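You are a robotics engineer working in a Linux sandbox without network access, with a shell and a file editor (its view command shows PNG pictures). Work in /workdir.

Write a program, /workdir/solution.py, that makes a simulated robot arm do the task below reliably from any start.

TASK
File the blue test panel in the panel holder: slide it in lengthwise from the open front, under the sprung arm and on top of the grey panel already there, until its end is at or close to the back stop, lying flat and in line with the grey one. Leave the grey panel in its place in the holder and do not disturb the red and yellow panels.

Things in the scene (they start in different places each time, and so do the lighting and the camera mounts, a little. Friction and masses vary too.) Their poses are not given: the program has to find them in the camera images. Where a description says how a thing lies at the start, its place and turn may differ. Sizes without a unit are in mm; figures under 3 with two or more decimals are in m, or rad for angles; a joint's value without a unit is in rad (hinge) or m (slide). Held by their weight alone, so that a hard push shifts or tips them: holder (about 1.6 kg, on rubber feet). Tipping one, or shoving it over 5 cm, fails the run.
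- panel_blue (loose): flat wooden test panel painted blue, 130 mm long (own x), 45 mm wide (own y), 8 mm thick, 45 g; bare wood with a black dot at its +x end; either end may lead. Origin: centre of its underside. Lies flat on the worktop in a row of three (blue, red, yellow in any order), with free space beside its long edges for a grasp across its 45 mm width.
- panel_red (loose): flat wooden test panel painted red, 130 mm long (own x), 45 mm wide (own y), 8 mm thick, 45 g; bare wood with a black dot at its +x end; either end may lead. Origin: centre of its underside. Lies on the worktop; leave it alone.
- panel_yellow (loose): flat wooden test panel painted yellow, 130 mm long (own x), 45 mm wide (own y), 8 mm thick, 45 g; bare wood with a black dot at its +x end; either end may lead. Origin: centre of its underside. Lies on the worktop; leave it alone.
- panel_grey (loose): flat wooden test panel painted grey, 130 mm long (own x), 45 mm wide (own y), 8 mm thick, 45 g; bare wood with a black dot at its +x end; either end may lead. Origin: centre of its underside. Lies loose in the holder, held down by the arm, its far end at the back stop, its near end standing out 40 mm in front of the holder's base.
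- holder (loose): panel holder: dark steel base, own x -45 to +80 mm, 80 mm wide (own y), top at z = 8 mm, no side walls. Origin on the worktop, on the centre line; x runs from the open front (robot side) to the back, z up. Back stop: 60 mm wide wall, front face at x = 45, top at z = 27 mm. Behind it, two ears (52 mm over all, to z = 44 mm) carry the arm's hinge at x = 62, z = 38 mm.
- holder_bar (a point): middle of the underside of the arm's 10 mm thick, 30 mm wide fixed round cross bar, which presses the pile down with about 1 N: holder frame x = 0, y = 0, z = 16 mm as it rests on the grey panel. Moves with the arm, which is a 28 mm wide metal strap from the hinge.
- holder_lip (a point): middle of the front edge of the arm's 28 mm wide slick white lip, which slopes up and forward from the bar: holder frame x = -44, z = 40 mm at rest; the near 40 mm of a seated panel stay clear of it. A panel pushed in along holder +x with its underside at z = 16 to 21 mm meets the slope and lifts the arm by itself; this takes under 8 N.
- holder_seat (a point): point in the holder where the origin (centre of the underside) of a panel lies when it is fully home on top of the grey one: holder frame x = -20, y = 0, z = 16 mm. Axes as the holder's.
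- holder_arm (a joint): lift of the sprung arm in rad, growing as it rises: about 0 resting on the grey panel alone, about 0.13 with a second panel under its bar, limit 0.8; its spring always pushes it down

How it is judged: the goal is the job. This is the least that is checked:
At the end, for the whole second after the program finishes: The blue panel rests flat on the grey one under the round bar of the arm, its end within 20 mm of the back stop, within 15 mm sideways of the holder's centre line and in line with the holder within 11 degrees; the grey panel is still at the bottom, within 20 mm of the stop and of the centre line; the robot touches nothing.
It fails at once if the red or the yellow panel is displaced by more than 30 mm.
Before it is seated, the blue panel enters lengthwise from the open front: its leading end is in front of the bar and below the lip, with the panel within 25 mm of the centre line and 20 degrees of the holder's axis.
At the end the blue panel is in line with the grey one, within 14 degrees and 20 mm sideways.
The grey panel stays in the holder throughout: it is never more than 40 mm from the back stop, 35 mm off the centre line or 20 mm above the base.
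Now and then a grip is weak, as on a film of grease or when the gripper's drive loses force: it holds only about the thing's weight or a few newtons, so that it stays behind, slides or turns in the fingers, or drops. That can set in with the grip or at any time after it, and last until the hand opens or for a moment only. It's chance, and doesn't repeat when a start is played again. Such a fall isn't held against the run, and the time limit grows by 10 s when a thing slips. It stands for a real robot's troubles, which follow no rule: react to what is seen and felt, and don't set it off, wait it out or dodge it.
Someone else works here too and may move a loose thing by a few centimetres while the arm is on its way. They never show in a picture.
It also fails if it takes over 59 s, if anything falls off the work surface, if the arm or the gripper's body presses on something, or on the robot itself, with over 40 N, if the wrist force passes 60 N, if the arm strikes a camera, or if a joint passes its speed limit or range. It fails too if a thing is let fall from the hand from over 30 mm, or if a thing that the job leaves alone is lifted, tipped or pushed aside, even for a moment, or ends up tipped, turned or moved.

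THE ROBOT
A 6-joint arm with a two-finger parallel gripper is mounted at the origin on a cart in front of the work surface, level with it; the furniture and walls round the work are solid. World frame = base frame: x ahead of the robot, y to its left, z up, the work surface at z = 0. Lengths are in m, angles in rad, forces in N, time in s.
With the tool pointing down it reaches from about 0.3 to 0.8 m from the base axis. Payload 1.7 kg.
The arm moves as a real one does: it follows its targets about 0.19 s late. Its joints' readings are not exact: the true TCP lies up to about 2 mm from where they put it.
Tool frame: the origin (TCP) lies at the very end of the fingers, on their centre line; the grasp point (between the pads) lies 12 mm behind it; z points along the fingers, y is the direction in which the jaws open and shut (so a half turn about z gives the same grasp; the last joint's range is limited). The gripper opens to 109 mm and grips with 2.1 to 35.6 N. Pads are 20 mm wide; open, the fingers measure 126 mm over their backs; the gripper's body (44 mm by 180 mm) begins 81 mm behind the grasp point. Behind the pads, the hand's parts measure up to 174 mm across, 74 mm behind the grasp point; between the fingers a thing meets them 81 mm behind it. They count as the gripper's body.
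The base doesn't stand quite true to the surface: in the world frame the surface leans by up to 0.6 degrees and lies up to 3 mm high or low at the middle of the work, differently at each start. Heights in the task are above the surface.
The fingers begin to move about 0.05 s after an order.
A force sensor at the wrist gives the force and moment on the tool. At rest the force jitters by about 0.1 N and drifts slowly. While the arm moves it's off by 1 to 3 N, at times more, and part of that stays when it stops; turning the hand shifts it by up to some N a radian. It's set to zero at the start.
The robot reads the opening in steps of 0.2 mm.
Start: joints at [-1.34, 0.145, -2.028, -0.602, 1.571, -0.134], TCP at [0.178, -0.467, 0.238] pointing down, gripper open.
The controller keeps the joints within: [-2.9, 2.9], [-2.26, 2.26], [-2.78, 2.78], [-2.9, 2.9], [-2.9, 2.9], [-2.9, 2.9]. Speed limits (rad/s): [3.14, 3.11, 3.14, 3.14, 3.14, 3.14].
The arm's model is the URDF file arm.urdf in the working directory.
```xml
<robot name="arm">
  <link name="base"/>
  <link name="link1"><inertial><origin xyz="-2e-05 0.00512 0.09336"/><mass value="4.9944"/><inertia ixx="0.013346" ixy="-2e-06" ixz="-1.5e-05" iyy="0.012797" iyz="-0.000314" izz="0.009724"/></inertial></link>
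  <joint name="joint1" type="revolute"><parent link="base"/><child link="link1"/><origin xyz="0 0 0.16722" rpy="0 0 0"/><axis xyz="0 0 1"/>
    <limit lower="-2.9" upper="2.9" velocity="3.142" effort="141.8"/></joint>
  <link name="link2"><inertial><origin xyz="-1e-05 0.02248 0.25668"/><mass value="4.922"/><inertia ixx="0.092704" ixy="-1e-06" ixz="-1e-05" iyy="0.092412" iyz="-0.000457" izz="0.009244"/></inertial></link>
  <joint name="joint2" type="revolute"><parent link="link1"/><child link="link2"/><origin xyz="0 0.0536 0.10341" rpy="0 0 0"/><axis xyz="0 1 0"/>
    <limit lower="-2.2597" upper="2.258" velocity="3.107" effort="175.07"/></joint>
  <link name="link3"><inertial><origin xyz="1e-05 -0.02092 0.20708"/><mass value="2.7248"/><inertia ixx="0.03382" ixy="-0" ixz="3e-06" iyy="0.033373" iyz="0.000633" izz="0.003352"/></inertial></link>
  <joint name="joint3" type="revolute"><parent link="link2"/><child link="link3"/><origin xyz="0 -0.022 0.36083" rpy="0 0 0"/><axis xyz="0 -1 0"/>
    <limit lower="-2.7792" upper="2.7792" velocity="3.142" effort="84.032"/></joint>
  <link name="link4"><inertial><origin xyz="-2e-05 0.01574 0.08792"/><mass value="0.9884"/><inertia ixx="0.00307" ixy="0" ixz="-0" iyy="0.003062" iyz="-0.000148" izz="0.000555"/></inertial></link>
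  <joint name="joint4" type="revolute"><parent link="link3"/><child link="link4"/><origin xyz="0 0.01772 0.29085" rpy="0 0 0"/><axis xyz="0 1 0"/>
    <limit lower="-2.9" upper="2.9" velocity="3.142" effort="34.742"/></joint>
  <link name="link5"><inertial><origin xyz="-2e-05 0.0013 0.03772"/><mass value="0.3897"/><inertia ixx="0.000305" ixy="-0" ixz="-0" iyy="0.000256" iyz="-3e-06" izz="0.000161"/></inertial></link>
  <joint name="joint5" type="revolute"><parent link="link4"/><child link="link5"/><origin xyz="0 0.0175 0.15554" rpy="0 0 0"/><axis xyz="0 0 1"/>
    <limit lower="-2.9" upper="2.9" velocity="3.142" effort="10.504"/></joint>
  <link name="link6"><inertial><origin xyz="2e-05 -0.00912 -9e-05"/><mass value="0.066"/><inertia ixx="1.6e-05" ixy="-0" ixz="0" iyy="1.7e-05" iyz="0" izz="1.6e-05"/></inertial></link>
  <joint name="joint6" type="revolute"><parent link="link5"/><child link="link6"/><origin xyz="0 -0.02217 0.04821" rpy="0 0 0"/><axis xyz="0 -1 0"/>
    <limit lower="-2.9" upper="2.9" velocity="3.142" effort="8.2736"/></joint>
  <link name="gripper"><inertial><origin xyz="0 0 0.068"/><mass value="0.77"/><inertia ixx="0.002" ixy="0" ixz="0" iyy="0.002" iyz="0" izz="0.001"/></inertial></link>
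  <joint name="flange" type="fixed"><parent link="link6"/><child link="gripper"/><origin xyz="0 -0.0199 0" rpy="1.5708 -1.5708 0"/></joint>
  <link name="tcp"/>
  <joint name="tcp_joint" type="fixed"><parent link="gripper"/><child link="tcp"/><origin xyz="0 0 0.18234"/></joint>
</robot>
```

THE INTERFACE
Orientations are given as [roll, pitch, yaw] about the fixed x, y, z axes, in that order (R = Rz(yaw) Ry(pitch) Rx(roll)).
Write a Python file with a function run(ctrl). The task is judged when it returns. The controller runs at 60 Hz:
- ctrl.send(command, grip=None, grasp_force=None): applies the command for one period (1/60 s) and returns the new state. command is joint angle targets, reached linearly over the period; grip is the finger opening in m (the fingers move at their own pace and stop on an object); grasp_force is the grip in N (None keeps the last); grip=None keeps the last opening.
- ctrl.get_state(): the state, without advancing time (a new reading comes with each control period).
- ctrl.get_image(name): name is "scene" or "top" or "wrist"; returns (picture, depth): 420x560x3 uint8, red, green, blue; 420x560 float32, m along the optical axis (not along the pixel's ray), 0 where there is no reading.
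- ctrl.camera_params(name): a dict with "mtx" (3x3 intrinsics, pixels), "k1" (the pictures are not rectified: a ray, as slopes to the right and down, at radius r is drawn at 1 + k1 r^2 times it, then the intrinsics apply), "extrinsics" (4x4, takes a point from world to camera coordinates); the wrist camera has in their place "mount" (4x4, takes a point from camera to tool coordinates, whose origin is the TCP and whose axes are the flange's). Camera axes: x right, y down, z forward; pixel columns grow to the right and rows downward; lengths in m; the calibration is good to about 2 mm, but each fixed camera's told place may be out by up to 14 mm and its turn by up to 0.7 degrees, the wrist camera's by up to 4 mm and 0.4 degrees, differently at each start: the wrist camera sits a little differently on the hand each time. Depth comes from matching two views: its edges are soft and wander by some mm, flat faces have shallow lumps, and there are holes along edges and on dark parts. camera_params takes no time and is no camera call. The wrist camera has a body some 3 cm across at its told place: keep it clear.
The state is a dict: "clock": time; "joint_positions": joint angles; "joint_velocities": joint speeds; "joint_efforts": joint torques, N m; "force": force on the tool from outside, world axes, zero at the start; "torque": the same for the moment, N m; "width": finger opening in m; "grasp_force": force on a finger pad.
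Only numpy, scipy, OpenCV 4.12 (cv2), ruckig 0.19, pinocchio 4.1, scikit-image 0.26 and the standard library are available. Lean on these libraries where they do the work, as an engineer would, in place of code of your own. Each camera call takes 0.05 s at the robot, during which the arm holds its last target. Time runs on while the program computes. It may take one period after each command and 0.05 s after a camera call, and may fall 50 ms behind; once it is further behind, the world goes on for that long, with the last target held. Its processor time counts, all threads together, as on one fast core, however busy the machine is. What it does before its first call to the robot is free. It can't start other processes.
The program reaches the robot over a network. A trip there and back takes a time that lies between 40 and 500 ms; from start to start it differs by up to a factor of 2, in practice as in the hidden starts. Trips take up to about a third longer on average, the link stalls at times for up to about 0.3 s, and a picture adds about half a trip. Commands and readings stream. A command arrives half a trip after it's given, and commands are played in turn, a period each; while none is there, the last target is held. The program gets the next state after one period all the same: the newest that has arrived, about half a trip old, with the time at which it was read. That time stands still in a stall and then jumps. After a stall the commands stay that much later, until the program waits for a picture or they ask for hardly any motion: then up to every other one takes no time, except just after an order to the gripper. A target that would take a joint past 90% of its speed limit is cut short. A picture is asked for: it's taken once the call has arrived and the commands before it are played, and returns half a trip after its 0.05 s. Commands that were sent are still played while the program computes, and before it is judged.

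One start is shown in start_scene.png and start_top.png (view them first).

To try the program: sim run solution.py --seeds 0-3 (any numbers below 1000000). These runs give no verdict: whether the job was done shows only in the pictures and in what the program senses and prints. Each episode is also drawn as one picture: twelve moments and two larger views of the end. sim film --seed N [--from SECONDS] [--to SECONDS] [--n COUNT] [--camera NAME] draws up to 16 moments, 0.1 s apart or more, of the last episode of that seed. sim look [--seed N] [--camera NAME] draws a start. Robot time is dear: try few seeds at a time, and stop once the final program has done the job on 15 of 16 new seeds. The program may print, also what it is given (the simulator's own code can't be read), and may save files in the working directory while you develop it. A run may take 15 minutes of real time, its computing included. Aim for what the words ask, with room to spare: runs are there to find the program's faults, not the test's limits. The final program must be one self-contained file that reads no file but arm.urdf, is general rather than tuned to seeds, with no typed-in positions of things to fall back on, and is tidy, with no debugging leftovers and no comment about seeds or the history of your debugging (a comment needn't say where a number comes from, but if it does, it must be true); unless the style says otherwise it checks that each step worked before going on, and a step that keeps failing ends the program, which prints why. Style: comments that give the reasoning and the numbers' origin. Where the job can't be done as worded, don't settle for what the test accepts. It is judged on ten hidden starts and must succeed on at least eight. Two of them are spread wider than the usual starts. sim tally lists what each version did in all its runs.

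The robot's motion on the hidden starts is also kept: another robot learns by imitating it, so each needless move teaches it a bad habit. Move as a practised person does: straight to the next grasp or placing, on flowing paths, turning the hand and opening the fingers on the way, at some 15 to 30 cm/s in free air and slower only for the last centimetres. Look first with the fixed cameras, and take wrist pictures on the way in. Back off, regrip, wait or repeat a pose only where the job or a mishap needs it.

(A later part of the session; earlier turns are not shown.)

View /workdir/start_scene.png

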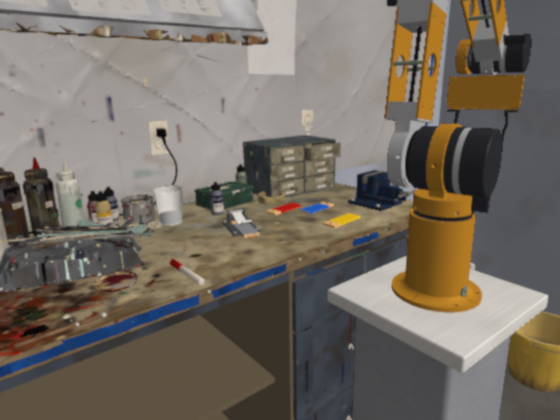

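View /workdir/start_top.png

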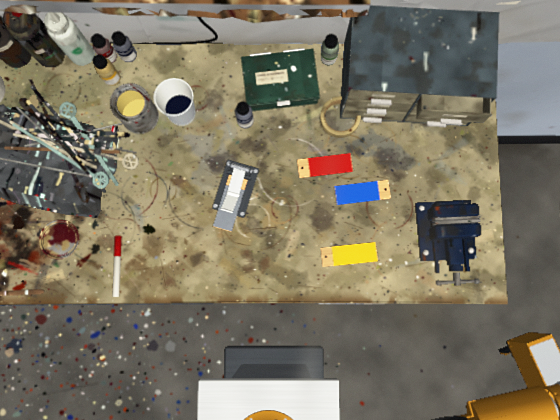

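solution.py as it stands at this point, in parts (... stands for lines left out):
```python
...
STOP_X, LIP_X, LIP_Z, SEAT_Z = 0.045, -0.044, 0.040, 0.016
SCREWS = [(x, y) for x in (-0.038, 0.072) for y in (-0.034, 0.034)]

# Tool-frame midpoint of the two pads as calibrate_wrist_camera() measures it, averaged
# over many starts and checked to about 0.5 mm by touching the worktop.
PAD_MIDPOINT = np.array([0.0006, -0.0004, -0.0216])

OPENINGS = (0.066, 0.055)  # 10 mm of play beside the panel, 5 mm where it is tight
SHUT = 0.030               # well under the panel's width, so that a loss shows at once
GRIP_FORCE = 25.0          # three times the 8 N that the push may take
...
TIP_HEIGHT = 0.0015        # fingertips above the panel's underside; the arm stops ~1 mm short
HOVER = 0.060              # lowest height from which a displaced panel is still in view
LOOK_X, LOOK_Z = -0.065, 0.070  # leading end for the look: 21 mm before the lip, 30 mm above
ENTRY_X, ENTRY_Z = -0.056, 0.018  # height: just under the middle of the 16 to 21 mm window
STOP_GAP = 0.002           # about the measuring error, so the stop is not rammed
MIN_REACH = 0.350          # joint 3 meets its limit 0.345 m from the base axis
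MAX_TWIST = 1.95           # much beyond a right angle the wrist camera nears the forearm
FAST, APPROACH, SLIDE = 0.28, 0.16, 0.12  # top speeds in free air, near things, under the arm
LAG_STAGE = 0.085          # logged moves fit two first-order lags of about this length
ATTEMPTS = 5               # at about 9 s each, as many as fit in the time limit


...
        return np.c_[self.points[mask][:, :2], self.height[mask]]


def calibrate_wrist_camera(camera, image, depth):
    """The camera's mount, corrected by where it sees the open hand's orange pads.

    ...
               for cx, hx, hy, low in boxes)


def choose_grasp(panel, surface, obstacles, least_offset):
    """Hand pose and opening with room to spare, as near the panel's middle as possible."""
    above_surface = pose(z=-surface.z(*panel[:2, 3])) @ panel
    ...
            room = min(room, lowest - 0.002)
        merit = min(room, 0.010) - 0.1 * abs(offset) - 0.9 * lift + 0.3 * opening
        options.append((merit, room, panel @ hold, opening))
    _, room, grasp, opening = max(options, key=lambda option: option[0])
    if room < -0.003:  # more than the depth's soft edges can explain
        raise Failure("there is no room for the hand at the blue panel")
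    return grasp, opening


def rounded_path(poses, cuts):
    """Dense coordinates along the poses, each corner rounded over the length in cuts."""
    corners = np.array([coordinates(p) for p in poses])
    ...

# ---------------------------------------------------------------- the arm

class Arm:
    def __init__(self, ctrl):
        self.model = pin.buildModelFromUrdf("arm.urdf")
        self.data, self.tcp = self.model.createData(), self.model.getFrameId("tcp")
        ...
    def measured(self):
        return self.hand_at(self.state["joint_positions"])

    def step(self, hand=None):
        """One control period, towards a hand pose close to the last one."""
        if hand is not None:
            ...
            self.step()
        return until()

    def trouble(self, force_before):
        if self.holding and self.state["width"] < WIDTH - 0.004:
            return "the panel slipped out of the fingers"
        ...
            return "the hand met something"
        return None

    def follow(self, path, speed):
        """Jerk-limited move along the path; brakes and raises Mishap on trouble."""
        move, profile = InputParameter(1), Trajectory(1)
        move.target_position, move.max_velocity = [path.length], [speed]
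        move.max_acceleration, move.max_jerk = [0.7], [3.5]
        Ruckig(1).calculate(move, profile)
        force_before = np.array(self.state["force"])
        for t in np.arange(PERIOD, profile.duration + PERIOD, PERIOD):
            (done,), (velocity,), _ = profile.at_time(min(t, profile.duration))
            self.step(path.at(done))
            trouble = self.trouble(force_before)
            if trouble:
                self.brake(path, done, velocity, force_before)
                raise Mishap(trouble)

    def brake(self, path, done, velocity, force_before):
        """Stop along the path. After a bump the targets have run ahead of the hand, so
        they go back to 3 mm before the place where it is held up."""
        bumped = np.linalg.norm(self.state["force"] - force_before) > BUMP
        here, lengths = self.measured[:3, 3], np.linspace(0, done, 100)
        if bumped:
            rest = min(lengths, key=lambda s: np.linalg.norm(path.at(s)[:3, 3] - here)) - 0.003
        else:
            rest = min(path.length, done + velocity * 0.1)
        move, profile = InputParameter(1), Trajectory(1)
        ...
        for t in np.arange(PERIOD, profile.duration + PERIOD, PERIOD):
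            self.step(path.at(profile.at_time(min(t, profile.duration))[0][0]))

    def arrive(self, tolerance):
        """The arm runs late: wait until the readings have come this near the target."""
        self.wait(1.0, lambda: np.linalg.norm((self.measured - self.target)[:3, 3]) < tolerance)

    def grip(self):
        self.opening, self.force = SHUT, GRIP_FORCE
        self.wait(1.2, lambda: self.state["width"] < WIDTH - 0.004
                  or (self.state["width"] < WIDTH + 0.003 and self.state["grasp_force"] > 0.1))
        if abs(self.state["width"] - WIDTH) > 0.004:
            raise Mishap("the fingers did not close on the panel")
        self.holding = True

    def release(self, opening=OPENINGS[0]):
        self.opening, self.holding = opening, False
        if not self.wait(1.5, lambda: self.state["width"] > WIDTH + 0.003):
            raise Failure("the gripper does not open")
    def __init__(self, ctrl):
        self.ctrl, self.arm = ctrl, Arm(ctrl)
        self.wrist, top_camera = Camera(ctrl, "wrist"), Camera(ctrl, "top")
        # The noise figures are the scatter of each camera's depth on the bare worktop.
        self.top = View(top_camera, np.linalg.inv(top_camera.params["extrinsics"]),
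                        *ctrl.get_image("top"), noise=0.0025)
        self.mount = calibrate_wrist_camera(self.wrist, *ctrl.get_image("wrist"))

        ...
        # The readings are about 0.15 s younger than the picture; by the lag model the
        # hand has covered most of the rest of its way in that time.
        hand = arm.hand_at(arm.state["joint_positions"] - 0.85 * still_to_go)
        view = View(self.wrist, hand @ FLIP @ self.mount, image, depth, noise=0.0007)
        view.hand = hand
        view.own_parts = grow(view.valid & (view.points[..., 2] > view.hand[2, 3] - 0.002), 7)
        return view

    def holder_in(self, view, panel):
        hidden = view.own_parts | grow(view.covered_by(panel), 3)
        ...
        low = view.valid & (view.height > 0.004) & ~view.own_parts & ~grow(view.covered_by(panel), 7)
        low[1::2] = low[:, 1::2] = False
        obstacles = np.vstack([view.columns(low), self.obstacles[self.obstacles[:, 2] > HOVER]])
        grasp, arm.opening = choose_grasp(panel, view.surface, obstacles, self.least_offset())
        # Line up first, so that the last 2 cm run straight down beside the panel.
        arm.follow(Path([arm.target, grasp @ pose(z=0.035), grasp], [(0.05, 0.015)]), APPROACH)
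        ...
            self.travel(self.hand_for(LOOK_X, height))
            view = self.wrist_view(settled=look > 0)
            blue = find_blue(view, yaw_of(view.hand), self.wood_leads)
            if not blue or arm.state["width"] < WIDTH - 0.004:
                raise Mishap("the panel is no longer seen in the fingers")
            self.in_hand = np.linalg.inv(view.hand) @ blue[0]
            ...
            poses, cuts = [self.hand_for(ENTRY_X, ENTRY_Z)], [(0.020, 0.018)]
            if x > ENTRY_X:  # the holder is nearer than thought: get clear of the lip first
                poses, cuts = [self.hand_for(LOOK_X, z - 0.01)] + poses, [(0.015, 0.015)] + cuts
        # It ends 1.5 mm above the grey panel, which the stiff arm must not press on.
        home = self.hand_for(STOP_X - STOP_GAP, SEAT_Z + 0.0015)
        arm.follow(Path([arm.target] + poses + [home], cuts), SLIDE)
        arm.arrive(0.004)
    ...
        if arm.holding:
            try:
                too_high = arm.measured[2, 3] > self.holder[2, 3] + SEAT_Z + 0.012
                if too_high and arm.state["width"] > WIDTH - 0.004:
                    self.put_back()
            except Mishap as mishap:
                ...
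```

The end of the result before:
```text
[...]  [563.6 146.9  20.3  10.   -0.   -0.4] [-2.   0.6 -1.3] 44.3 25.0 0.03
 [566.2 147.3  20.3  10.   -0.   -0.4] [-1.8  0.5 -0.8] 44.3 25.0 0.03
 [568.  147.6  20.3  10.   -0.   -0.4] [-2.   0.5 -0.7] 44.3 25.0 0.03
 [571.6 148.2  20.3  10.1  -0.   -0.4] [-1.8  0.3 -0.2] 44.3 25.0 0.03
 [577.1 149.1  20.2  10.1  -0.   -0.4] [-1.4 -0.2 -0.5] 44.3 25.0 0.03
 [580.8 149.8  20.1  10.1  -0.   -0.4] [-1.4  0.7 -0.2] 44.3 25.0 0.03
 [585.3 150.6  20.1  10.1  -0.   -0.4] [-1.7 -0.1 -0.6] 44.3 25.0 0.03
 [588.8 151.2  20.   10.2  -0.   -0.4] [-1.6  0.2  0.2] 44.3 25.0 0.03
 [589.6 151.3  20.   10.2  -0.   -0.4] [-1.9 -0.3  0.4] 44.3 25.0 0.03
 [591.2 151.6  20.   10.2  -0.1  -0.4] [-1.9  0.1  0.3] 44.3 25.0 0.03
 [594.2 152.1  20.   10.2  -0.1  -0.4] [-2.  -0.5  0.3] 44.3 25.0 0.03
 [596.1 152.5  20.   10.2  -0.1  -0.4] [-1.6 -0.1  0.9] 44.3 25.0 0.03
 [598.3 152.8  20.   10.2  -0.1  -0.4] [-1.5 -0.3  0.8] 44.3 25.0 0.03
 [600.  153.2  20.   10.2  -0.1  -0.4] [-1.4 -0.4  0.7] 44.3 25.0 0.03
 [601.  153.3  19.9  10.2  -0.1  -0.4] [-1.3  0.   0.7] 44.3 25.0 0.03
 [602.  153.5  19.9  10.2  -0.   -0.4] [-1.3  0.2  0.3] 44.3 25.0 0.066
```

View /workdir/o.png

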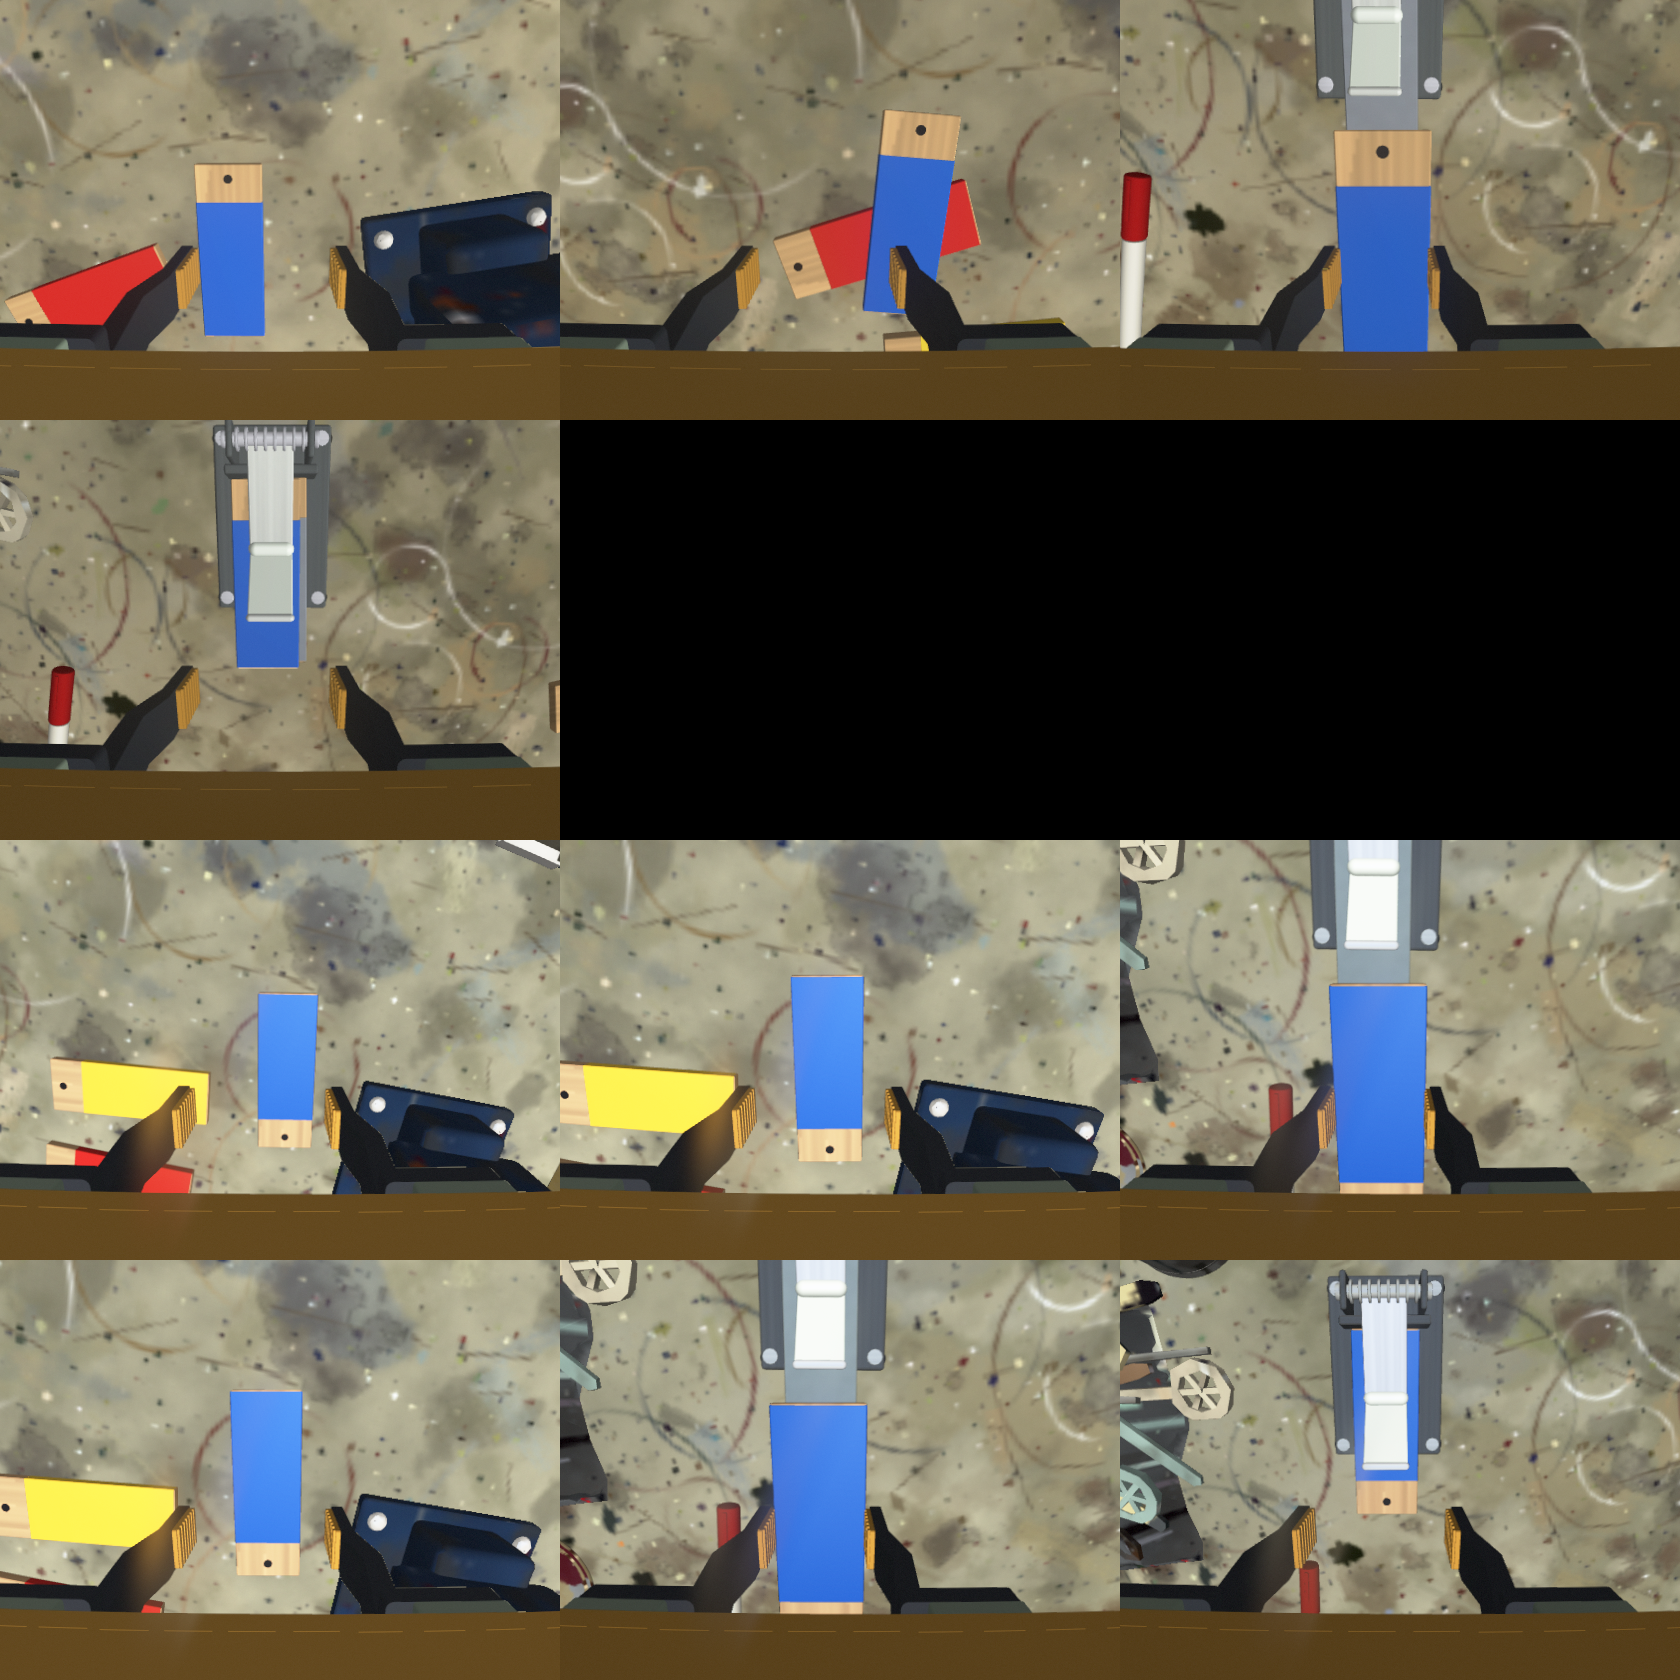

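```bash
cd /workdir; python - <<'E'
s=open('solution.py').read()
def R(a,b):
    global s
    assert s.count(a)==1,a; s=s.replace(a,b)
a=s.index("def choose_grasp");b=s.index("    _, room, grasp, opening")
s=s[:a]+'''def choose_grasp(panel, view, obstacles, least_offset):
    """Hand pose and opening with room to spare, as near the panel's middle as possible."""
    above_surface = pose(z=-view.surface.z(*panel[:2, 3])) @ panel
    in_sight = (~view.own_parts).astype(np.float32)
    # Any grasp in this range keeps the pads on the panel and well before the back stop.
    offsets = np.arange(-0.040, 0.031, 0.005)
    offsets = offsets[offsets >= min(least_offset, offsets[-1])]
    # A panel that has fallen askew or onto something may need the fingertips higher.
    lifts = [0, 0.001, 0.002] if above_surface[2, 3] > 0.002 else [0]
    options = []
    for offset, lift, opening in grid(offsets, lifts, OPENINGS):
        hold = pose(x=offset, z=TIP_HEIGHT + lift)
        room = clearance(above_surface @ hold, obstacles, opening)
        tips = grid([-0.010, 0.010], [-opening / 2 - 0.009, opening / 2 + 0.009], [0])
        tips = transform(panel @ hold, tips)
        lowest = np.min(tips[:, 2] - view.surface.z(tips[:, 0], tips[:, 1]))
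        if lowest < 0.001:  # the worktop is not among the obstacles
            room = min(room, lowest - 0.002)
        # In m of room: more than 1 cm is worth nothing, near-contact counts fourfold, and
        # a thinner hold or a landing spot that the hand itself hides has to earn its cost.
        merit = (min(room, 0.010) + 3 * min(room - 0.001, 0) - 0.1 * abs(offset) + 0.3 * opening
                 - 1.5 * lift - 0.008 * (1 - view.sample(in_sight, tips[None]).mean()))
        options.append((merit, room, panel @ hold, opening))
'''+s[b:]
R("choose_grasp(panel, view.surface,","choose_grasp(panel, view,")
R("-0.056, 0.018  # height: just under the middle of the 16 to 21 mm window","-0.056, 0.0185  # height: middle of the task's 16 to 21 mm window")
R("It ends 1.5 mm above","It ends 2 mm above");R("SEAT_Z + 0.0015)","SEAT_Z + 0.002)")
R("ATTEMPTS = 5               # at about 9 s each, as many as fit in the time limit","ATTEMPTS = 6               # at up to 9 s each, as many as fit in the time limit")
a=s.index("    def trouble(self");b=s.index("    def arrive")
s=s[:a]+'''    def follow(self, path, speed):
        """Jerk-limited move along the path; stops and raises Mishap on a bump or a loss."""
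        forces = [np.array(self.state["force"])] * 3
        for done, velocity in timing(0, 0, path.length, speed, 0.7, 3.5):
            self.step(path.at(done))
            forces.append(np.array(self.state["force"]))
            # The median of three ignores the single spikes of sliding contact.
            if np.linalg.norm(np.median(forces[-3:], 0) - forces[0]) > BUMP:
                # The targets have run ahead of the hand: go back to just before where it is.
                here = self.measured[:3, 3]
                rest = min(np.linspace(0, done, 100),
                           key=lambda s: np.linalg.norm(path.at(s)[:3, 3] - here)) - 0.003
                trouble = "the hand met something"
            elif self.holding and not self.has_panel:
                rest = done + 0.1 * velocity
                trouble = "the panel slipped out of the fingers"
            else:
                continue
            for length, _ in timing(done, velocity, rest, FAST, 2.5, 40.0):
                self.step(path.at(length))
            raise Mishap(trouble)

'''+s[b:]
R('''class Arm:
''','''def timing(start, velocity, goal, speed, acceleration, jerk):
    """(position, velocity) for each control period of a one-axis move that ends at rest."""
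    move, profile = InputParameter(1), Trajectory(1)
    move.current_position, move.current_velocity = [start], [velocity]
    move.target_position, move.max_velocity = [goal], [speed]
    move.max_acceleration, move.max_jerk = [acceleration], [jerk]
    Ruckig(1).calculate(move, profile)
    for t in np.arange(PERIOD, profile.duration + PERIOD, PERIOD):
        (position,), (velocity,), _ = profile.at_time(min(t, profile.duration))
        yield position, velocity


class Arm:
''')
R('''    def step(self, hand=None):''','''    @property
    def has_panel(self):
        """While the gripper is told to shut: does something as wide as the panel stop it?"""
        return self.state["width"] > WIDTH - 0.004

    def step(self, hand=None):''')
R('''lambda: self.state["width"] < WIDTH - 0.004
''','''lambda: not self.has_panel
''')
R('''or arm.state["width"] < WIDTH - 0.004:''','''or not arm.has_panel:''')
R('''and arm.state["width"] > WIDTH - 0.004:''','''and arm.has_panel:''')
R('''    def release(self, opening=OPENINGS[0]):
        self.opening, self.holding = opening, False''','''    def release(self):
        self.opening, self.holding = OPENINGS[0], False''')
a=s.index("def rounded_path");b=s.index("def rounded_path")
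R('''        view = View(self.wrist, hand @ FLIP @ self.mount, image, depth, noise=0.0007)
        view.hand = hand
        view.own_parts = grow(view.valid & (view.points[..., 2] > view.hand[2, 3] - 0.002), 7)
        return view
''','''        return WristView(self.wrist, hand, self.mount, image, depth)
''')
R('''def calibrate_wrist_camera''','''class WristView(View):
    def __init__(self, camera, hand, mount, image, depth):
        super().__init__(camera, hand @ FLIP @ mount, image, depth, WRIST_NOISE)
        self.hand = hand
        # All that is higher than the fingertips, with the depth's soft rim round it.
        self.own_parts = grow(self.valid & (self.points[..., 2] > hand[2, 3] - 0.002), 7)


def calibrate_wrist_camera''')
R("        # The noise figures are the scatter of each camera's depth on the bare worktop.\n","")
R("noise=0.0025)","TOP_NOISE)")
R("OPENINGS = (","TOP_NOISE, WRIST_NOISE = 0.0025, 0.0007  # rough scatter of the depth on the bare worktop\n\nOPENINGS = (")
R('''as calibrate_wrist_camera() measures it, averaged
# over many starts and checked to about 0.5 mm by touching the worktop.''','''as calibrate_wrist_camera() measures it: the mean
# over many camera mountings. Heights found with it agree with touch to about 1 mm.''')
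R("# about the measuring error, so","# about the measuring error, so")
open('solution.py','w').write(s)
E
cat solution.py; awk 'length>102' solution.py; python -m pyflakes solution.py
```

```text
"""File the blue test panel in the sprung panel holder.

The top camera gives the rough layout. A wrist picture on the way down fixes the
grasp, a second one in front of the holder shows the held panel and the holder
together, and a last one from the retreat checks the result. The panel is held at
its middle: its weight then has no lever to turn it, and the fingers (45 mm apart)
pass on either side of the holder's 28 mm wide arm. Contact is stiff (about 25 N/mm)
and felt some 0.3 s late, so all heights come from the pictures, not from touch.

Units are m, rad, N and s. Poses are 4x4 matrices with z up. The "hand" pose is the
TCP's turned half round its x axis, so that it is level when the tool points down;
its x axis points to the wrist camera's side, which is the side that leads.
"""
import cv2
import numpy as np
import pinocchio as pin
from ruckig import InputParameter, Ruckig, Trajectory

cv2.setNumThreads(1)

PERIOD = 1 / 60
FLIP = np.diag([1.0, -1.0, -1.0, 1.0])

# Panel and holder sizes from the task; paint length and screws measured in wrist pictures.
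LENGTH, WIDTH, THICKNESS = 0.130, 0.045, 0.008
PAINT, PAINT_OFFSET = 0.102, 0.0125  # its length, and its middle's distance from the panel's
STOP_X, LIP_X, LIP_Z, SEAT_Z = 0.045, -0.044, 0.040, 0.016
SCREWS = [(x, y) for x in (-0.038, 0.072) for y in (-0.034, 0.034)]

# Tool-frame midpoint of the two pads as calibrate_wrist_camera() measures it: the mean
# over many camera mountings. Heights found with it agree with touch to about 1 mm.
PAD_MIDPOINT = np.array([0.0006, -0.0004, -0.0216])

TOP_NOISE, WRIST_NOISE = 0.0025, 0.0007  # rough scatter of the depth on the bare worktop

OPENINGS = (0.066, 0.055)  # 10 mm of play beside the panel, 5 mm where it is tight
SHUT = 0.030               # well under the panel's width, so that a loss shows at once
GRIP_FORCE = 25.0          # three times the 8 N that the push may take
BUMP = 14.0                # the push's 8 N plus twice the force sensor's error in motion
TIP_HEIGHT = 0.0015        # fingertips above the panel's underside; the arm stops ~1 mm short
HOVER = 0.060              # lowest height from which a displaced panel is still in view
LOOK_X, LOOK_Z = -0.065, 0.070  # leading end for the look: 21 mm before the lip, 30 mm above
ENTRY_X, ENTRY_Z = -0.056, 0.0185  # height: middle of the task's 16 to 21 mm window
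STOP_GAP = 0.002           # about the measuring error, so the stop is not rammed
MIN_REACH = 0.350          # joint 3 meets its limit 0.345 m from the base axis
MAX_TWIST = 1.95           # much beyond a right angle the wrist camera nears the forearm
FAST, APPROACH, SLIDE = 0.28, 0.16, 0.12  # top speeds in free air, near things, under the arm
LAG_STAGE = 0.085          # logged moves fit two first-order lags of about this length
ATTEMPTS = 6               # at up to 9 s each, as many as fit in the time limit


class Failure(Exception):
    """The job cannot go on."""


class Mishap(Exception):
    """A step went wrong, but the panel can be picked up again."""


# ---------------------------------------------------------------- geometry

def pose(x=0.0, y=0.0, z=0.0, yaw=0.0, pitch=0.0, roll=0.0):
    matrix = np.eye(4)
    matrix[:3, :3] = pin.rpy.rpyToMatrix(roll, pitch, yaw)
    matrix[:3, 3] = x, y, z
    return matrix


def coordinates(matrix):
    """Inverse of pose()."""
    return np.r_[matrix[:3, 3], pin.rpy.matrixToRpy(matrix[:3, :3].copy())[::-1]]


def yaw_of(matrix):
    return np.arctan2(matrix[1, 0], matrix[0, 0])


def tilt_of(matrix):
    return np.arccos(np.clip(matrix[2, 2], -1, 1))


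def twist_of(matrix):
    """Angle between the pose's heading and the direction in which the arm reaches to it."""
    return abs(wrap(yaw_of(matrix) - np.arctan2(matrix[1, 3], matrix[0, 3])))


def level(matrix, z):
    """The same place and heading, without tilt, at height z."""
    return pose(matrix[0, 3], matrix[1, 3], z, yaw_of(matrix))


def wrap(angle):
    return (angle + np.pi) % (2 * np.pi) - np.pi


def transform(matrix, points):
    return np.asarray(points) @ matrix[:3, :3].T + matrix[:3, 3]


def grid(*axes):
    return np.stack(np.meshgrid(*axes, indexing="ij"), -1).reshape(-1, len(axes))


def grow(mask, pixels):
    return cv2.dilate(mask.astype(np.uint8), np.ones((2 * pixels + 1,) * 2, np.uint8)) > 0


class Plane:
    """z = a x + b y + c, fitted to the points that lie within each tolerance in turn."""

    def __init__(self, points, tolerances):
        terms = np.c_[points[:, :2], np.ones(len(points))]
        self.abc = np.array([0, 0, np.median(points[:, 2])])
        for tolerance in tolerances:
            near = np.abs(terms @ self.abc - points[:, 2]) < tolerance
            self.abc = np.linalg.lstsq(terms[near], points[near, 2], rcond=None)[0]

    def z(self, x, y):
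        a, b, c = self.abc.tolist()
        return a * x + b * y + c

    def frame(self, x, y, yaw=0.0):
        """Pose on the plane with z along its normal."""
        matrix = pose(x, y, self.z(x, y), yaw)
        tilt = pin.Quaternion.FromTwoVectors(np.array([0.0, 0, 1]), np.r_[-self.abc[:2], 1])
        matrix[:3, :3] = tilt.matrix() @ matrix[:3, :3]
        return matrix


# ---------------------------------------------------------------- cameras

class Camera:
    def __init__(self, ctrl, name):
        self.params = ctrl.camera_params(name)
        self.matrix, self.k1 = self.params["mtx"], self.params["k1"]
        pixels = np.indices((420, 560), np.float32)[::-1].transpose(1, 2, 0)
        slopes = cv2.undistortPoints(pixels.reshape(-1, 1, 2), self.matrix,
                                     np.array([self.k1, 0, 0, 0])).reshape(420, 560, 2)
        self.rays = np.dstack([slopes, np.ones((420, 560), np.float32)])

    def project(self, points):
        slopes = points[..., :2] / points[..., 2:]
        slopes *= 1 + self.k1 * (slopes[..., :1] ** 2 + slopes[..., 1:] ** 2)
        return (slopes * self.matrix.diagonal()[:2] + self.matrix[:2, 2]).astype(np.float32)


class View:
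    """One picture, with each pixel's world point and its height above the worktop."""

    def __init__(self, camera, place, image, depth, noise):
        self.camera, self.place, self.noise = camera, place, noise
        self.rgb = image.astype(np.float32)
        depth = np.where(depth > 0, depth, cv2.medianBlur(depth, 5))  # fills pinholes
        self.valid = depth > 0
        self.points = cv2.transform(camera.rays * depth[..., None], place[:3])
        # The worktop is at z = 0 give or take its lean and the camera's error.
        bench = self.valid & (np.abs(self.points[..., 2]) < 0.03)
        if bench.mean() < 0.05:
            raise Failure("the worktop is not in view")
        self.surface = Plane(self.points[::6, ::6][bench[::6, ::6]], noise * np.array([8, 4, 2.5]))
        self.height = self.points[..., 2] - self.surface.z(self.points[..., 0], self.points[..., 1])
        self.bare = self.valid & (np.abs(self.height) < 4 * noise)

    def pixels(self, points):
        return self.camera.project(transform(np.linalg.inv(self.place), points))

    def sample(self, layer, points):
        """Values of an image layer at rows of world points; 0 outside the picture."""
        return cv2.remap(layer.astype(np.float32, copy=False), self.pixels(points), None,
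                         cv2.INTER_LINEAR)

    def on_plane(self, mask, frame):
        """Where the rays of the masked pixels meet the xy plane of the frame, in that frame."""
        camera = np.linalg.inv(frame) @ self.place
        rays = self.camera.rays[mask] @ camera[:3, :3].T
        return camera[:2, 3] - rays[:, :2] * (camera[2, 3] / rays[:, 2:])

    def covered_by(self, panel):
        corners = grid([-LENGTH / 2, LENGTH / 2], [-WIDTH / 2, WIDTH / 2], [0, THICKNESS])
        outline = cv2.convexHull(self.pixels(transform(panel, corners)).round().astype(np.int32))
        return cv2.fillConvexPoly(np.zeros(self.valid.shape, np.uint8), outline, 1) > 0

    def columns(self, mask):
        """(x, y, height) of the masked pixels: things standing on the worktop."""
        return np.c_[self.points[mask][:, :2], self.height[mask]]


class WristView(View):
    def __init__(self, camera, hand, mount, image, depth):
        super().__init__(camera, hand @ FLIP @ mount, image, depth, WRIST_NOISE)
        self.hand = hand
        # All that is higher than the fingertips, with the depth's soft rim round it.
        self.own_parts = grow(self.valid & (self.points[..., 2] > hand[2, 3] - 0.002), 7)


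def calibrate_wrist_camera(camera, image, depth):
    """The camera's mount, corrected by where it sees the open hand's orange pads.

    The told mount may be 4 mm out, too much for gripping an 8 mm panel off a table.
    """
    mount = camera.params["mount"].copy()
    orange = cv2.inRange(cv2.cvtColor(image, cv2.COLOR_RGB2HSV), (12, 110, 70), (30, 255, 255))
    orange *= grow((depth > 0) & (depth < 0.2), 3)
    for operation in (cv2.MORPH_CLOSE, cv2.MORPH_OPEN):
        orange = cv2.morphologyEx(orange, operation, np.ones((3, 3), np.uint8))
    _, labels, stats, centres = cv2.connectedComponentsWithStats(orange)
    pads = []
    for side in (-0.055, 0.055):  # half the full opening
        expected = camera.project(transform(np.linalg.inv(mount), PAD_MIDPOINT + [0, side, 0]))
        miss = np.linalg.norm(centres - expected, axis=1)
        miss[stats[:, cv2.CC_STAT_AREA] < 300] = np.inf
        if miss.min() > 30:
            raise Failure("the wrist camera does not see the finger pads")
        pad = labels == miss.argmin()
        pads.append(camera.rays[pad].mean(0) * np.median(depth[pad & (depth > 0)]))
    mount[:3, 3] += PAD_MIDPOINT - transform(mount, np.mean(pads, 0))
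    return mount


def top_camera_error(top, wrist):
    """Shift (x, y) that lays the top view on the wrist view, from the worktop's stains."""
    step, half, reach = 0.002, 55, 20  # a 22 cm patch, sought within 4 cm

    def stains(view, cells):
        axis = np.arange(-cells, cells + 1) * step
        xy = grid(axis, axis).reshape(len(axis), len(axis), 2) + wrist.place[:2, 3]
        points = np.dstack([xy, view.surface.z(xy[..., 0], xy[..., 1])])
        grey = np.log(view.sample(view.rgb[..., 1], points) + 10)
        detail = cv2.GaussianBlur(grey, (0, 0), 1) - cv2.GaussianBlur(grey, (0, 0), 4)
        return np.clip(detail, -0.1, 0.1) * ~grow(view.sample(view.bare, points) < 0.5, 2)

    match = cv2.matchTemplate(stains(top, half + reach), stains(wrist, half), cv2.TM_CCORR_NORMED)
    _, best, _, (column, row) = cv2.minMaxLoc(match)
    return (reach - np.array([row, column])) * step if best > 0.3 else np.zeros(2)


# ---------------------------------------------------------------- finding things

def find_blue(view, heading, wood_leads):
    """Pose of the blue panel, x towards the end nearer the heading, and whether that end
    is the bare one (wood_leads is the belief so far). None if it is not well in view."""
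    # The paint's blue exceeds its red and green by far more than the vice's does.
    red, green, blue = cv2.split(view.rgb)
    blueness = np.minimum(blue - red, 3 * (blue - green))
    blueness[view.valid & (view.height < -0.006)] = 0
    paint = blueness > max(75, 0.6 * cv2.blur(blueness, (7, 7)).max())
    count, labels, stats, centres = cv2.connectedComponentsWithStats(paint.astype(np.uint8))
    if count < 2:
        return None
    # The holder's arm can cut the paint in two, so nearby pieces count too.
    areas = stats[1:, cv2.CC_STAT_AREA]
    apart = np.linalg.norm(centres[1:] - centres[1 + areas.argmax()], axis=1)
    pieces = (areas > 0.1 * areas.max()) & (apart < 3 * np.sqrt(areas.max()))
    paint = np.r_[False, pieces][labels]
    inner = view.points[~grow(~paint, 2) & view.valid]
    if len(inner) < 100:
        return None

    # The top face is taken as parallel to the worktop unless it leans by more than the
    # depth's lumps can fake, and as lying on it unless it is clearly higher.
    x, y, _ = np.median(inner, 0)
    ground = view.surface.frame(x, y)
    face = Plane(inner, [0.1, 0.01, 4 * view.noise]).frame(x, y)
    face_height = face[2, 3] - ground[2, 3]
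    if tilt_of(np.linalg.inv(ground) @ face) < 60 * view.noise:
        lying = face_height < THICKNESS + 4 * view.noise
        face = ground @ pose(z=THICKNESS if lying else face_height)

    spots = view.on_plane(paint, face).astype(np.float32)
    corners = cv2.boxPoints(cv2.minAreaRect(spots * 1000)) / 1000
    axis = max(corners[1] - corners[0], corners[2] - corners[1], key=np.linalg.norm)
    yaw = np.arctan2(axis[1], axis[0])
    face = face @ pose(*corners.mean(0), 0, yaw + np.pi * (np.cos(yaw - heading) < 0))
    length, width = np.ptp(view.on_plane(paint, face), axis=0)
    if abs(width - WIDTH) > 0.010 or not 0.055 < length < PAINT + 0.012:
        return None

    # Just beyond each end of the paint: does anything hide it, and is it bare wood? Wood is
    # level with the face, not 8 mm lower, and its red exceeds its green by 0.15 to 0.35 of
    # the worktop's red, against less than 0.1 elsewhere.
    above_face = cv2.transform(view.points, np.linalg.inv(face)[2:3])
    unhidden = view.valid & (above_face < 0.003 + 4 * view.noise)
    in_sight, wooden = {}, {}
    for end in (-1, 1):
        beyond = grid(end * (length / 2 + np.linspace(0.003, 0.012, 4)),
                      np.linspace(-0.018, 0.018, 9), [0])
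        beyond = transform(face, beyond)[None]
        in_sight[end] = view.sample(unhidden, beyond).mean()
        excess = np.median(view.sample(red - green, beyond)) / np.median(red[view.bare])
        step = np.median(view.sample(above_face, beyond)) + THICKNESS / 2
        votes = np.clip([(excess - 0.12) / 0.08, step / (5 * view.noise)], -1, 1)
        wooden[end] = votes.sum() * (in_sight[end] > 0.6)
    wood_leads = bool(wooden[1] - wooden[-1] + (0.3 if wood_leads else -0.3) > 0)
    centre = 0.0
    if length < PAINT - 0.003:  # part of the paint is hidden: measure from the end in sight
        end = max(in_sight, key=in_sight.get)
        if in_sight[end] < 0.6:
            return None
        centre = end * (length - PAINT) / 2
    centre += PAINT_OFFSET if wood_leads else -PAINT_OFFSET
    return face @ pose(x=centre, z=-THICKNESS), wood_leads


def holder_pattern(step):
    """Points on and round the holder as rows (x, y, z, tan, bright): +1 or -1 where the
    point should or should not look like the tan worktop, or bright; 0 where either goes."""
    x, y = grid(np.arange(-0.092, 0.088, step) + step / 2,
                np.arange(-0.048, 0.048, step) + step / 2).T

    def box(x0, x1, half, margin=0.0):
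        return (x > x0 - margin) & (x < x1 + margin) & (np.abs(y) < half + margin)

    base, grey = (-0.045, 0.080, 0.040), (STOP_X - LENGTH, 0.015, WIDTH / 2)
    screw = np.min([np.hypot(x - sx, y - sy) for sx, sy in SCREWS], 0) < 0.005
    arm_z = np.interp(x, [LIP_X, -0.005, 0.005, 0.062], [LIP_Z + 0.001, 0.022, 0.026, 0.040])
    rows = np.c_[x, y, np.zeros((len(x), 3))]
< truncated lines 317-517 >
... def __init__(self, ctrl):
        self.model = pin.buildModelFromUrdf("arm.urdf")
        self.data, self.tcp = self.model.createData(), self.model.getFrameId("tcp")
        self.ctrl = ctrl
        self.state = ctrl.get_state()
        self.joints = np.array(self.state["joint_positions"])
        self.lag_stages = np.array([self.joints, self.joints])
        self.opening, self.force, self.holding = self.state["width"], GRIP_FORCE, False

    def hand_at(self, joints):
        pin.framesForwardKinematics(self.model, self.data, np.asarray(joints))
        return self.data.oMf[self.tcp].homogeneous @ FLIP

    @property
    def target(self):
        return self.hand_at(self.joints)

    @property
    def measured(self):
        return self.hand_at(self.state["joint_positions"])

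    @property
    def has_panel(self):
        """While the gripper is told to shut: does something as wide as the panel stop it?"""
        return self.state["width"] > WIDTH - 0.004

    def step(self, hand=None):
        """One control period, towards a hand pose close to the last one."""
        if hand is not None:
            joints, goal = self.joints.copy(), pin.SE3(hand @ FLIP)
            for _ in range(3):  # Newton steps; ample from one period away
                jacobian = pin.computeFrameJacobian(self.model, self.data, joints, self.tcp)
                error = pin.log6(pin.SE3(self.hand_at(joints) @ FLIP).actInv(goal)).vector
                joints += np.linalg.solve(jacobian, error)
            if (np.any(np.abs(joints) > self.model.upperPositionLimit - 0.005)
                    or np.any(np.abs(joints - self.joints) > 0.85 * self.model.velocityLimit * PERIOD)):
                raise Failure("the path leaves the arm's reach")
            self.joints = joints
        blend = 1 - np.exp(-PERIOD / LAG_STAGE)
        self.lag_stages[0] += blend * (self.joints - self.lag_stages[0])
        self.lag_stages[1] += blend * (self.lag_stages[0] - self.lag_stages[1])
        self.state = self.ctrl.send(self.joints, grip=self.opening, grasp_force=self.force)

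    def wait(self, seconds, until=lambda: False):
        for _ in range(round(seconds / PERIOD)):
            if until():
                return True
            self.step()
        return until()

    def follow(self, path, speed):
        """Jerk-limited move along the path; stops and raises Mishap on a bump or a loss."""
        forces = [np.array(self.state["force"])] * 3
        for done, velocity in timing(0, 0, path.length, speed, 0.7, 3.5):
            self.step(path.at(done))
            forces.append(np.array(self.state["force"]))
            # The median of three ignores the single spikes of sliding contact.
            if np.linalg.norm(np.median(forces[-3:], 0) - forces[0]) > BUMP:
                # The targets have run ahead of the hand: go back to just before where it is.
                here = self.measured[:3, 3]
                rest = min(np.linspace(0, done, 100),
                           key=lambda s: np.linalg.norm(path.at(s)[:3, 3] - here)) - 0.003
                trouble = "the hand met something"
            elif self.holding and not self.has_panel:
                rest = done + 0.1 * velocity
                trouble = "the panel slipped out of the fingers"
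            else:
                continue
            for length, _ in timing(done, velocity, rest, FAST, 2.5, 40.0):
                self.step(path.at(length))
            raise Mishap(trouble)

    def arrive(self, tolerance):
        """The arm runs late: wait until the readings have come this near the target."""
        self.wait(1.0, lambda: np.linalg.norm((self.measured - self.target)[:3, 3]) < tolerance)

    def grip(self):
        self.opening, self.force = SHUT, GRIP_FORCE
        self.wait(1.2, lambda: not self.has_panel
                  or (self.state["width"] < WIDTH + 0.003 and self.state["grasp_force"] > 0.1))
        if abs(self.state["width"] - WIDTH) > 0.004:
            raise Mishap("the fingers did not close on the panel")
        self.holding = True

    def release(self):
        self.opening, self.holding = OPENINGS[0], False
        if not self.wait(1.5, lambda: self.state["width"] > WIDTH + 0.003):
            raise Failure("the gripper does not open")


# ---------------------------------------------------------------- the job

class Job:
    def __init__(self, ctrl):
        self.ctrl, self.arm = ctrl, Arm(ctrl)
        self.wrist, top_camera = Camera(ctrl, "wrist"), Camera(ctrl, "top")
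        self.top = View(top_camera, np.linalg.inv(top_camera.params["extrinsics"]),
                        *ctrl.get_image("top"), TOP_NOISE)
        self.mount = calibrate_wrist_camera(self.wrist, *ctrl.get_image("wrist"))

        holder = find_holder(self.top, holder_guesses_anywhere(self.top), ~self.top.valid)
        blue = find_blue(self.top, 0.0, False)
        if holder is None or not blue:
            raise Failure("the top camera does not see the " + ("holder" if blue else "blue panel"))
        # The top camera's heights may be 2 cm out; z = 0 is within 5 mm of the worktop.
        self.holder, self.panel = level(holder, 0), level(blue[0], 0)
        standing = self.top.valid & (self.top.height > 0.02)
        standing &= self.top.points[..., 0] > self.arm.target[0, 3] + 0.13  # not the robot itself
        standing[1::2] = standing[:, 1::2] = False  # one column in 5 mm is enough
        self.obstacles = self.top.columns(standing)
        self.top_corrected = False
        self.wood_leads = blue[1]
        self.grasp = self.in_hand = None  # hand pose at the pick; panel pose in the hand

    @property
    def margin(self):
        """Room to keep from obstacles; more while the top camera's error is unknown."""
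        return 0.02 if self.top_corrected else 0.03

    def wrist_view(self, settled):
        """A picture at the end of a move, normally while the hand creeps its last millimetres.
        After a short move friction makes that creep hard to predict, so it must have settled."""
        arm = self.arm
        arm.wait(0.45 if settled else 0.1)
        still_to_go = arm.joints - arm.lag_stages[1]
        image, depth = self.ctrl.get_image("wrist")
        arm.state = self.ctrl.get_state()
        arm.arrive(0.003)
        # The readings are about 0.15 s younger than the picture; by the lag model the
        # hand has covered most of the rest of its way in that time.
        hand = arm.hand_at(arm.state["joint_positions"] - 0.85 * still_to_go)
        return WristView(self.wrist, hand, self.mount, image, depth)

    def holder_in(self, view, panel):
        hidden = view.own_parts | grow(view.covered_by(panel), 3)
        return find_holder(view, holder_guesses_near(self.holder), hidden)

    def travel(self, goal):
        arm = self.arm
        width = WIDTH if arm.holding else arm.opening
        arm.follow(free_path(arm.target, goal, self.obstacles, self.margin, width, arm.holding),
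                   FAST)

    def least_offset(self):
        """A holder close to the robot needs a grasp nearer the leading end."""
        hand = self.holder @ pose(x=LOOK_X - LENGTH / 2)
        return 1.2 * (MIN_REACH - np.linalg.norm(hand[:2, 3]))

    def swap_ends(self):
        self.panel, self.wood_leads = self.panel @ pose(yaw=np.pi), not self.wood_leads

    def choose_leading_end(self):
        """Either end may lead: take the one that needs less turning."""
        def cost(panel):
            return (abs(wrap(yaw_of(panel) - yaw_of(self.holder)))
                    + 0.3 * abs(wrap(yaw_of(panel) - yaw_of(self.arm.target)))
                    + 10 * (twist_of(panel) > MAX_TWIST - 0.2))
        if cost(self.panel @ pose(yaw=np.pi)) < cost(self.panel):
            self.swap_ends()

    def locate_panel(self):
        """Move over the place where the panel should be and find it with the wrist camera;
        from higher up if it is not there."""
        self.choose_leading_end()
        for height in (HOVER, 0.13, 0.22):
            hover = level(self.panel, self.panel[2, 3] + height)
            while clearance(hover, self.obstacles, OPENINGS[0]) < self.margin:
                hover[2, 3] += 0.01
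            self.travel(hover)
            view = self.wrist_view(settled=self.top_corrected)
            if not self.top_corrected:
                shift = top_camera_error(self.top, view)
                self.obstacles[:, :2] += shift
                self.holder[:2, 3] += shift
                self.top_corrected = True
            blue = find_blue(view, yaw_of(hover), self.wood_leads)
            if blue:
                self.panel, self.wood_leads = blue
                if twist_of(self.panel) > MAX_TWIST:
                    self.swap_ends()
                return view
        raise Failure("the wrist camera cannot find the blue panel")

    def pick(self, view):
        arm, panel = self.arm, self.panel
        if tilt_of(panel) > 0.6:
            raise Failure("the blue panel leans too steeply to be picked up")
        # Low things are sharp only in the wrist view; tall ones reach beyond its field.
        low = view.valid & (view.height > 0.004) & ~view.own_parts & ~grow(view.covered_by(panel), 7)
        low[1::2] = low[:, 1::2] = False
        obstacles = np.vstack([view.columns(low), self.obstacles[self.obstacles[:, 2] > HOVER]])
        grasp, arm.opening = choose_grasp(panel, view, obstacles, self.least_offset())
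        # Line up first, so that the last 2 cm run straight down beside the panel.
        arm.follow(Path([arm.target, grasp @ pose(z=0.035), grasp], [(0.05, 0.015)]), APPROACH)
        arm.wait(0.1)
        arm.grip()
        self.grasp = grasp
        self.in_hand = np.linalg.inv(grasp) @ panel

    def hand_for(self, x, z):
        """Hand pose that holds the panel in line with the holder, its leading end at x."""
        return self.holder @ pose(x=x - LENGTH / 2, z=z) @ np.linalg.inv(self.in_hand)

    def carry_to_holder(self):
        """Bring the panel before the holder, then measure both in one picture, so that
        the errors of camera and arm cancel."""
        arm = self.arm
        for look, height in enumerate((LOOK_Z, LOOK_Z, 0.13)):
            self.travel(self.hand_for(LOOK_X, height))
            view = self.wrist_view(settled=look > 0)
            blue = find_blue(view, yaw_of(view.hand), self.wood_leads)
            if not blue or not arm.has_panel:
                raise Mishap("the panel is no longer seen in the fingers")
            self.in_hand = np.linalg.inv(view.hand) @ blue[0]
            # The pads must still hold it, and not stand out below it, where the grey one is.
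            if tilt_of(self.in_hand) > 0.1 or not -0.0065 < self.in_hand[2, 3] < 0.0005:
                raise Mishap("the panel turned or slid in the fingers")
            holder = self.holder_in(view, blue[0])
            if holder is not None:
                # A holder that has been moved is partly hidden or out of view: look again.
                moved = np.linalg.norm((holder - self.holder)[:2, 3])
                self.holder = holder
                if moved < 0.015:
                    return
        raise Failure("the wrist camera cannot fix the holder's place")

    def put_back(self):
        """Lay the panel where it came from. A light grip lets the worktop level it."""
        arm = self.arm
        self.travel(level(self.grasp, self.grasp[2, 3] + LOOK_Z))
        arm.force = 5.0
        arm.follow(Path([arm.target, self.grasp @ pose(z=0.003)]), SLIDE)
        arm.arrive(0.003)

    def slide_in(self):
        """Down in front of the lip and home under the arm, in one stroke."""
        arm = self.arm
        panel = arm.target @ self.in_hand
        x, _, z, *_ = leading_end(panel, self.holder)
        if is_in_mouth(panel, self.holder):
            poses, cuts = [self.hand_for((2 * x + STOP_X) / 3, ENTRY_Z)], [(0.01, 0.01)]
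        else:
            poses, cuts = [self.hand_for(ENTRY_X, ENTRY_Z)], [(0.020, 0.018)]
            if x > ENTRY_X:  # the holder is nearer than thought: get clear of the lip first
                poses, cuts = [self.hand_for(LOOK_X, z - 0.01)] + poses, [(0.015, 0.015)] + cuts
        # It ends 2 mm above the grey panel, which the stiff arm must not press on.
        home = self.hand_for(STOP_X - STOP_GAP, SEAT_Z + 0.002)
        arm.follow(Path([arm.target] + poses + [home], cuts), SLIDE)
        arm.arrive(0.004)

    def let_go_and_inspect(self):
        """Open, rise beside the arm and look at the result."""
        arm = self.arm
        self.panel = arm.target @ self.in_hand
        arm.release()
        start = arm.target
        away = level(start @ pose(x=-0.045), self.holder[2, 3] + 0.10)
        arm.follow(Path([start, level(start, start[2, 3] + 0.045), away], [(0.025, 0.04)]), FAST)
        view = self.wrist_view(settled=True)
        blue = find_blue(view, yaw_of(self.holder), self.wood_leads)
        if not blue:
            raise Mishap("the blue panel is not to be seen at the holder")
        self.panel, self.wood_leads = blue
        holder = self.holder_in(view, self.panel)
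        if holder is not None:
            self.holder = holder
        return view

    def recover(self):
        """Get the hand empty, and guess where the panel now lies."""
        arm = self.arm
        if arm.holding:
            try:
                too_high = arm.measured[2, 3] > self.holder[2, 3] + SEAT_Z + 0.012
                if too_high and arm.has_panel:
                    self.put_back()
            except Mishap as mishap:
                print(f"while laying it down: {mishap}")
            self.panel = level(arm.measured @ self.in_hand, self.holder[2, 3])
        arm.release()

    def run(self):
        self.arm.opening = OPENINGS[0]
        view = None
        for _ in range(ATTEMPTS):
            try:
                view = view or self.locate_panel()
                self.pick(view)
                if not is_in_mouth(self.panel, self.holder):
                    self.carry_to_holder()
                self.slide_in()
                view = self.let_go_and_inspect()
                x, y, _, yaw, _, _ = leading_end(self.panel, self.holder)
                print(f"panel {1000 * (STOP_X - x):.1f} mm from the stop, {1000 * y:.1f} mm off "
                      f"the centre line, turned {np.degrees(yaw):.1f} degrees")
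                if is_seated(self.panel, self.holder):
                    return
            except Mishap as mishap:
                print(f"{self.arm.state['clock']:.1f} s: {mishap}")
                view = None
                self.recover()
        raise Failure(f"the panel is not seated after {ATTEMPTS} attempts")


def run(ctrl):
    try:
        Job(ctrl).run()
        print("done: the blue panel is filed")
    except (Failure, Mishap) as reason:
        print("stopped:", reason)
                    or np.any(np.abs(joints - self.joints) > 0.85 * self.model.velocityLimit * PERIOD)):
```

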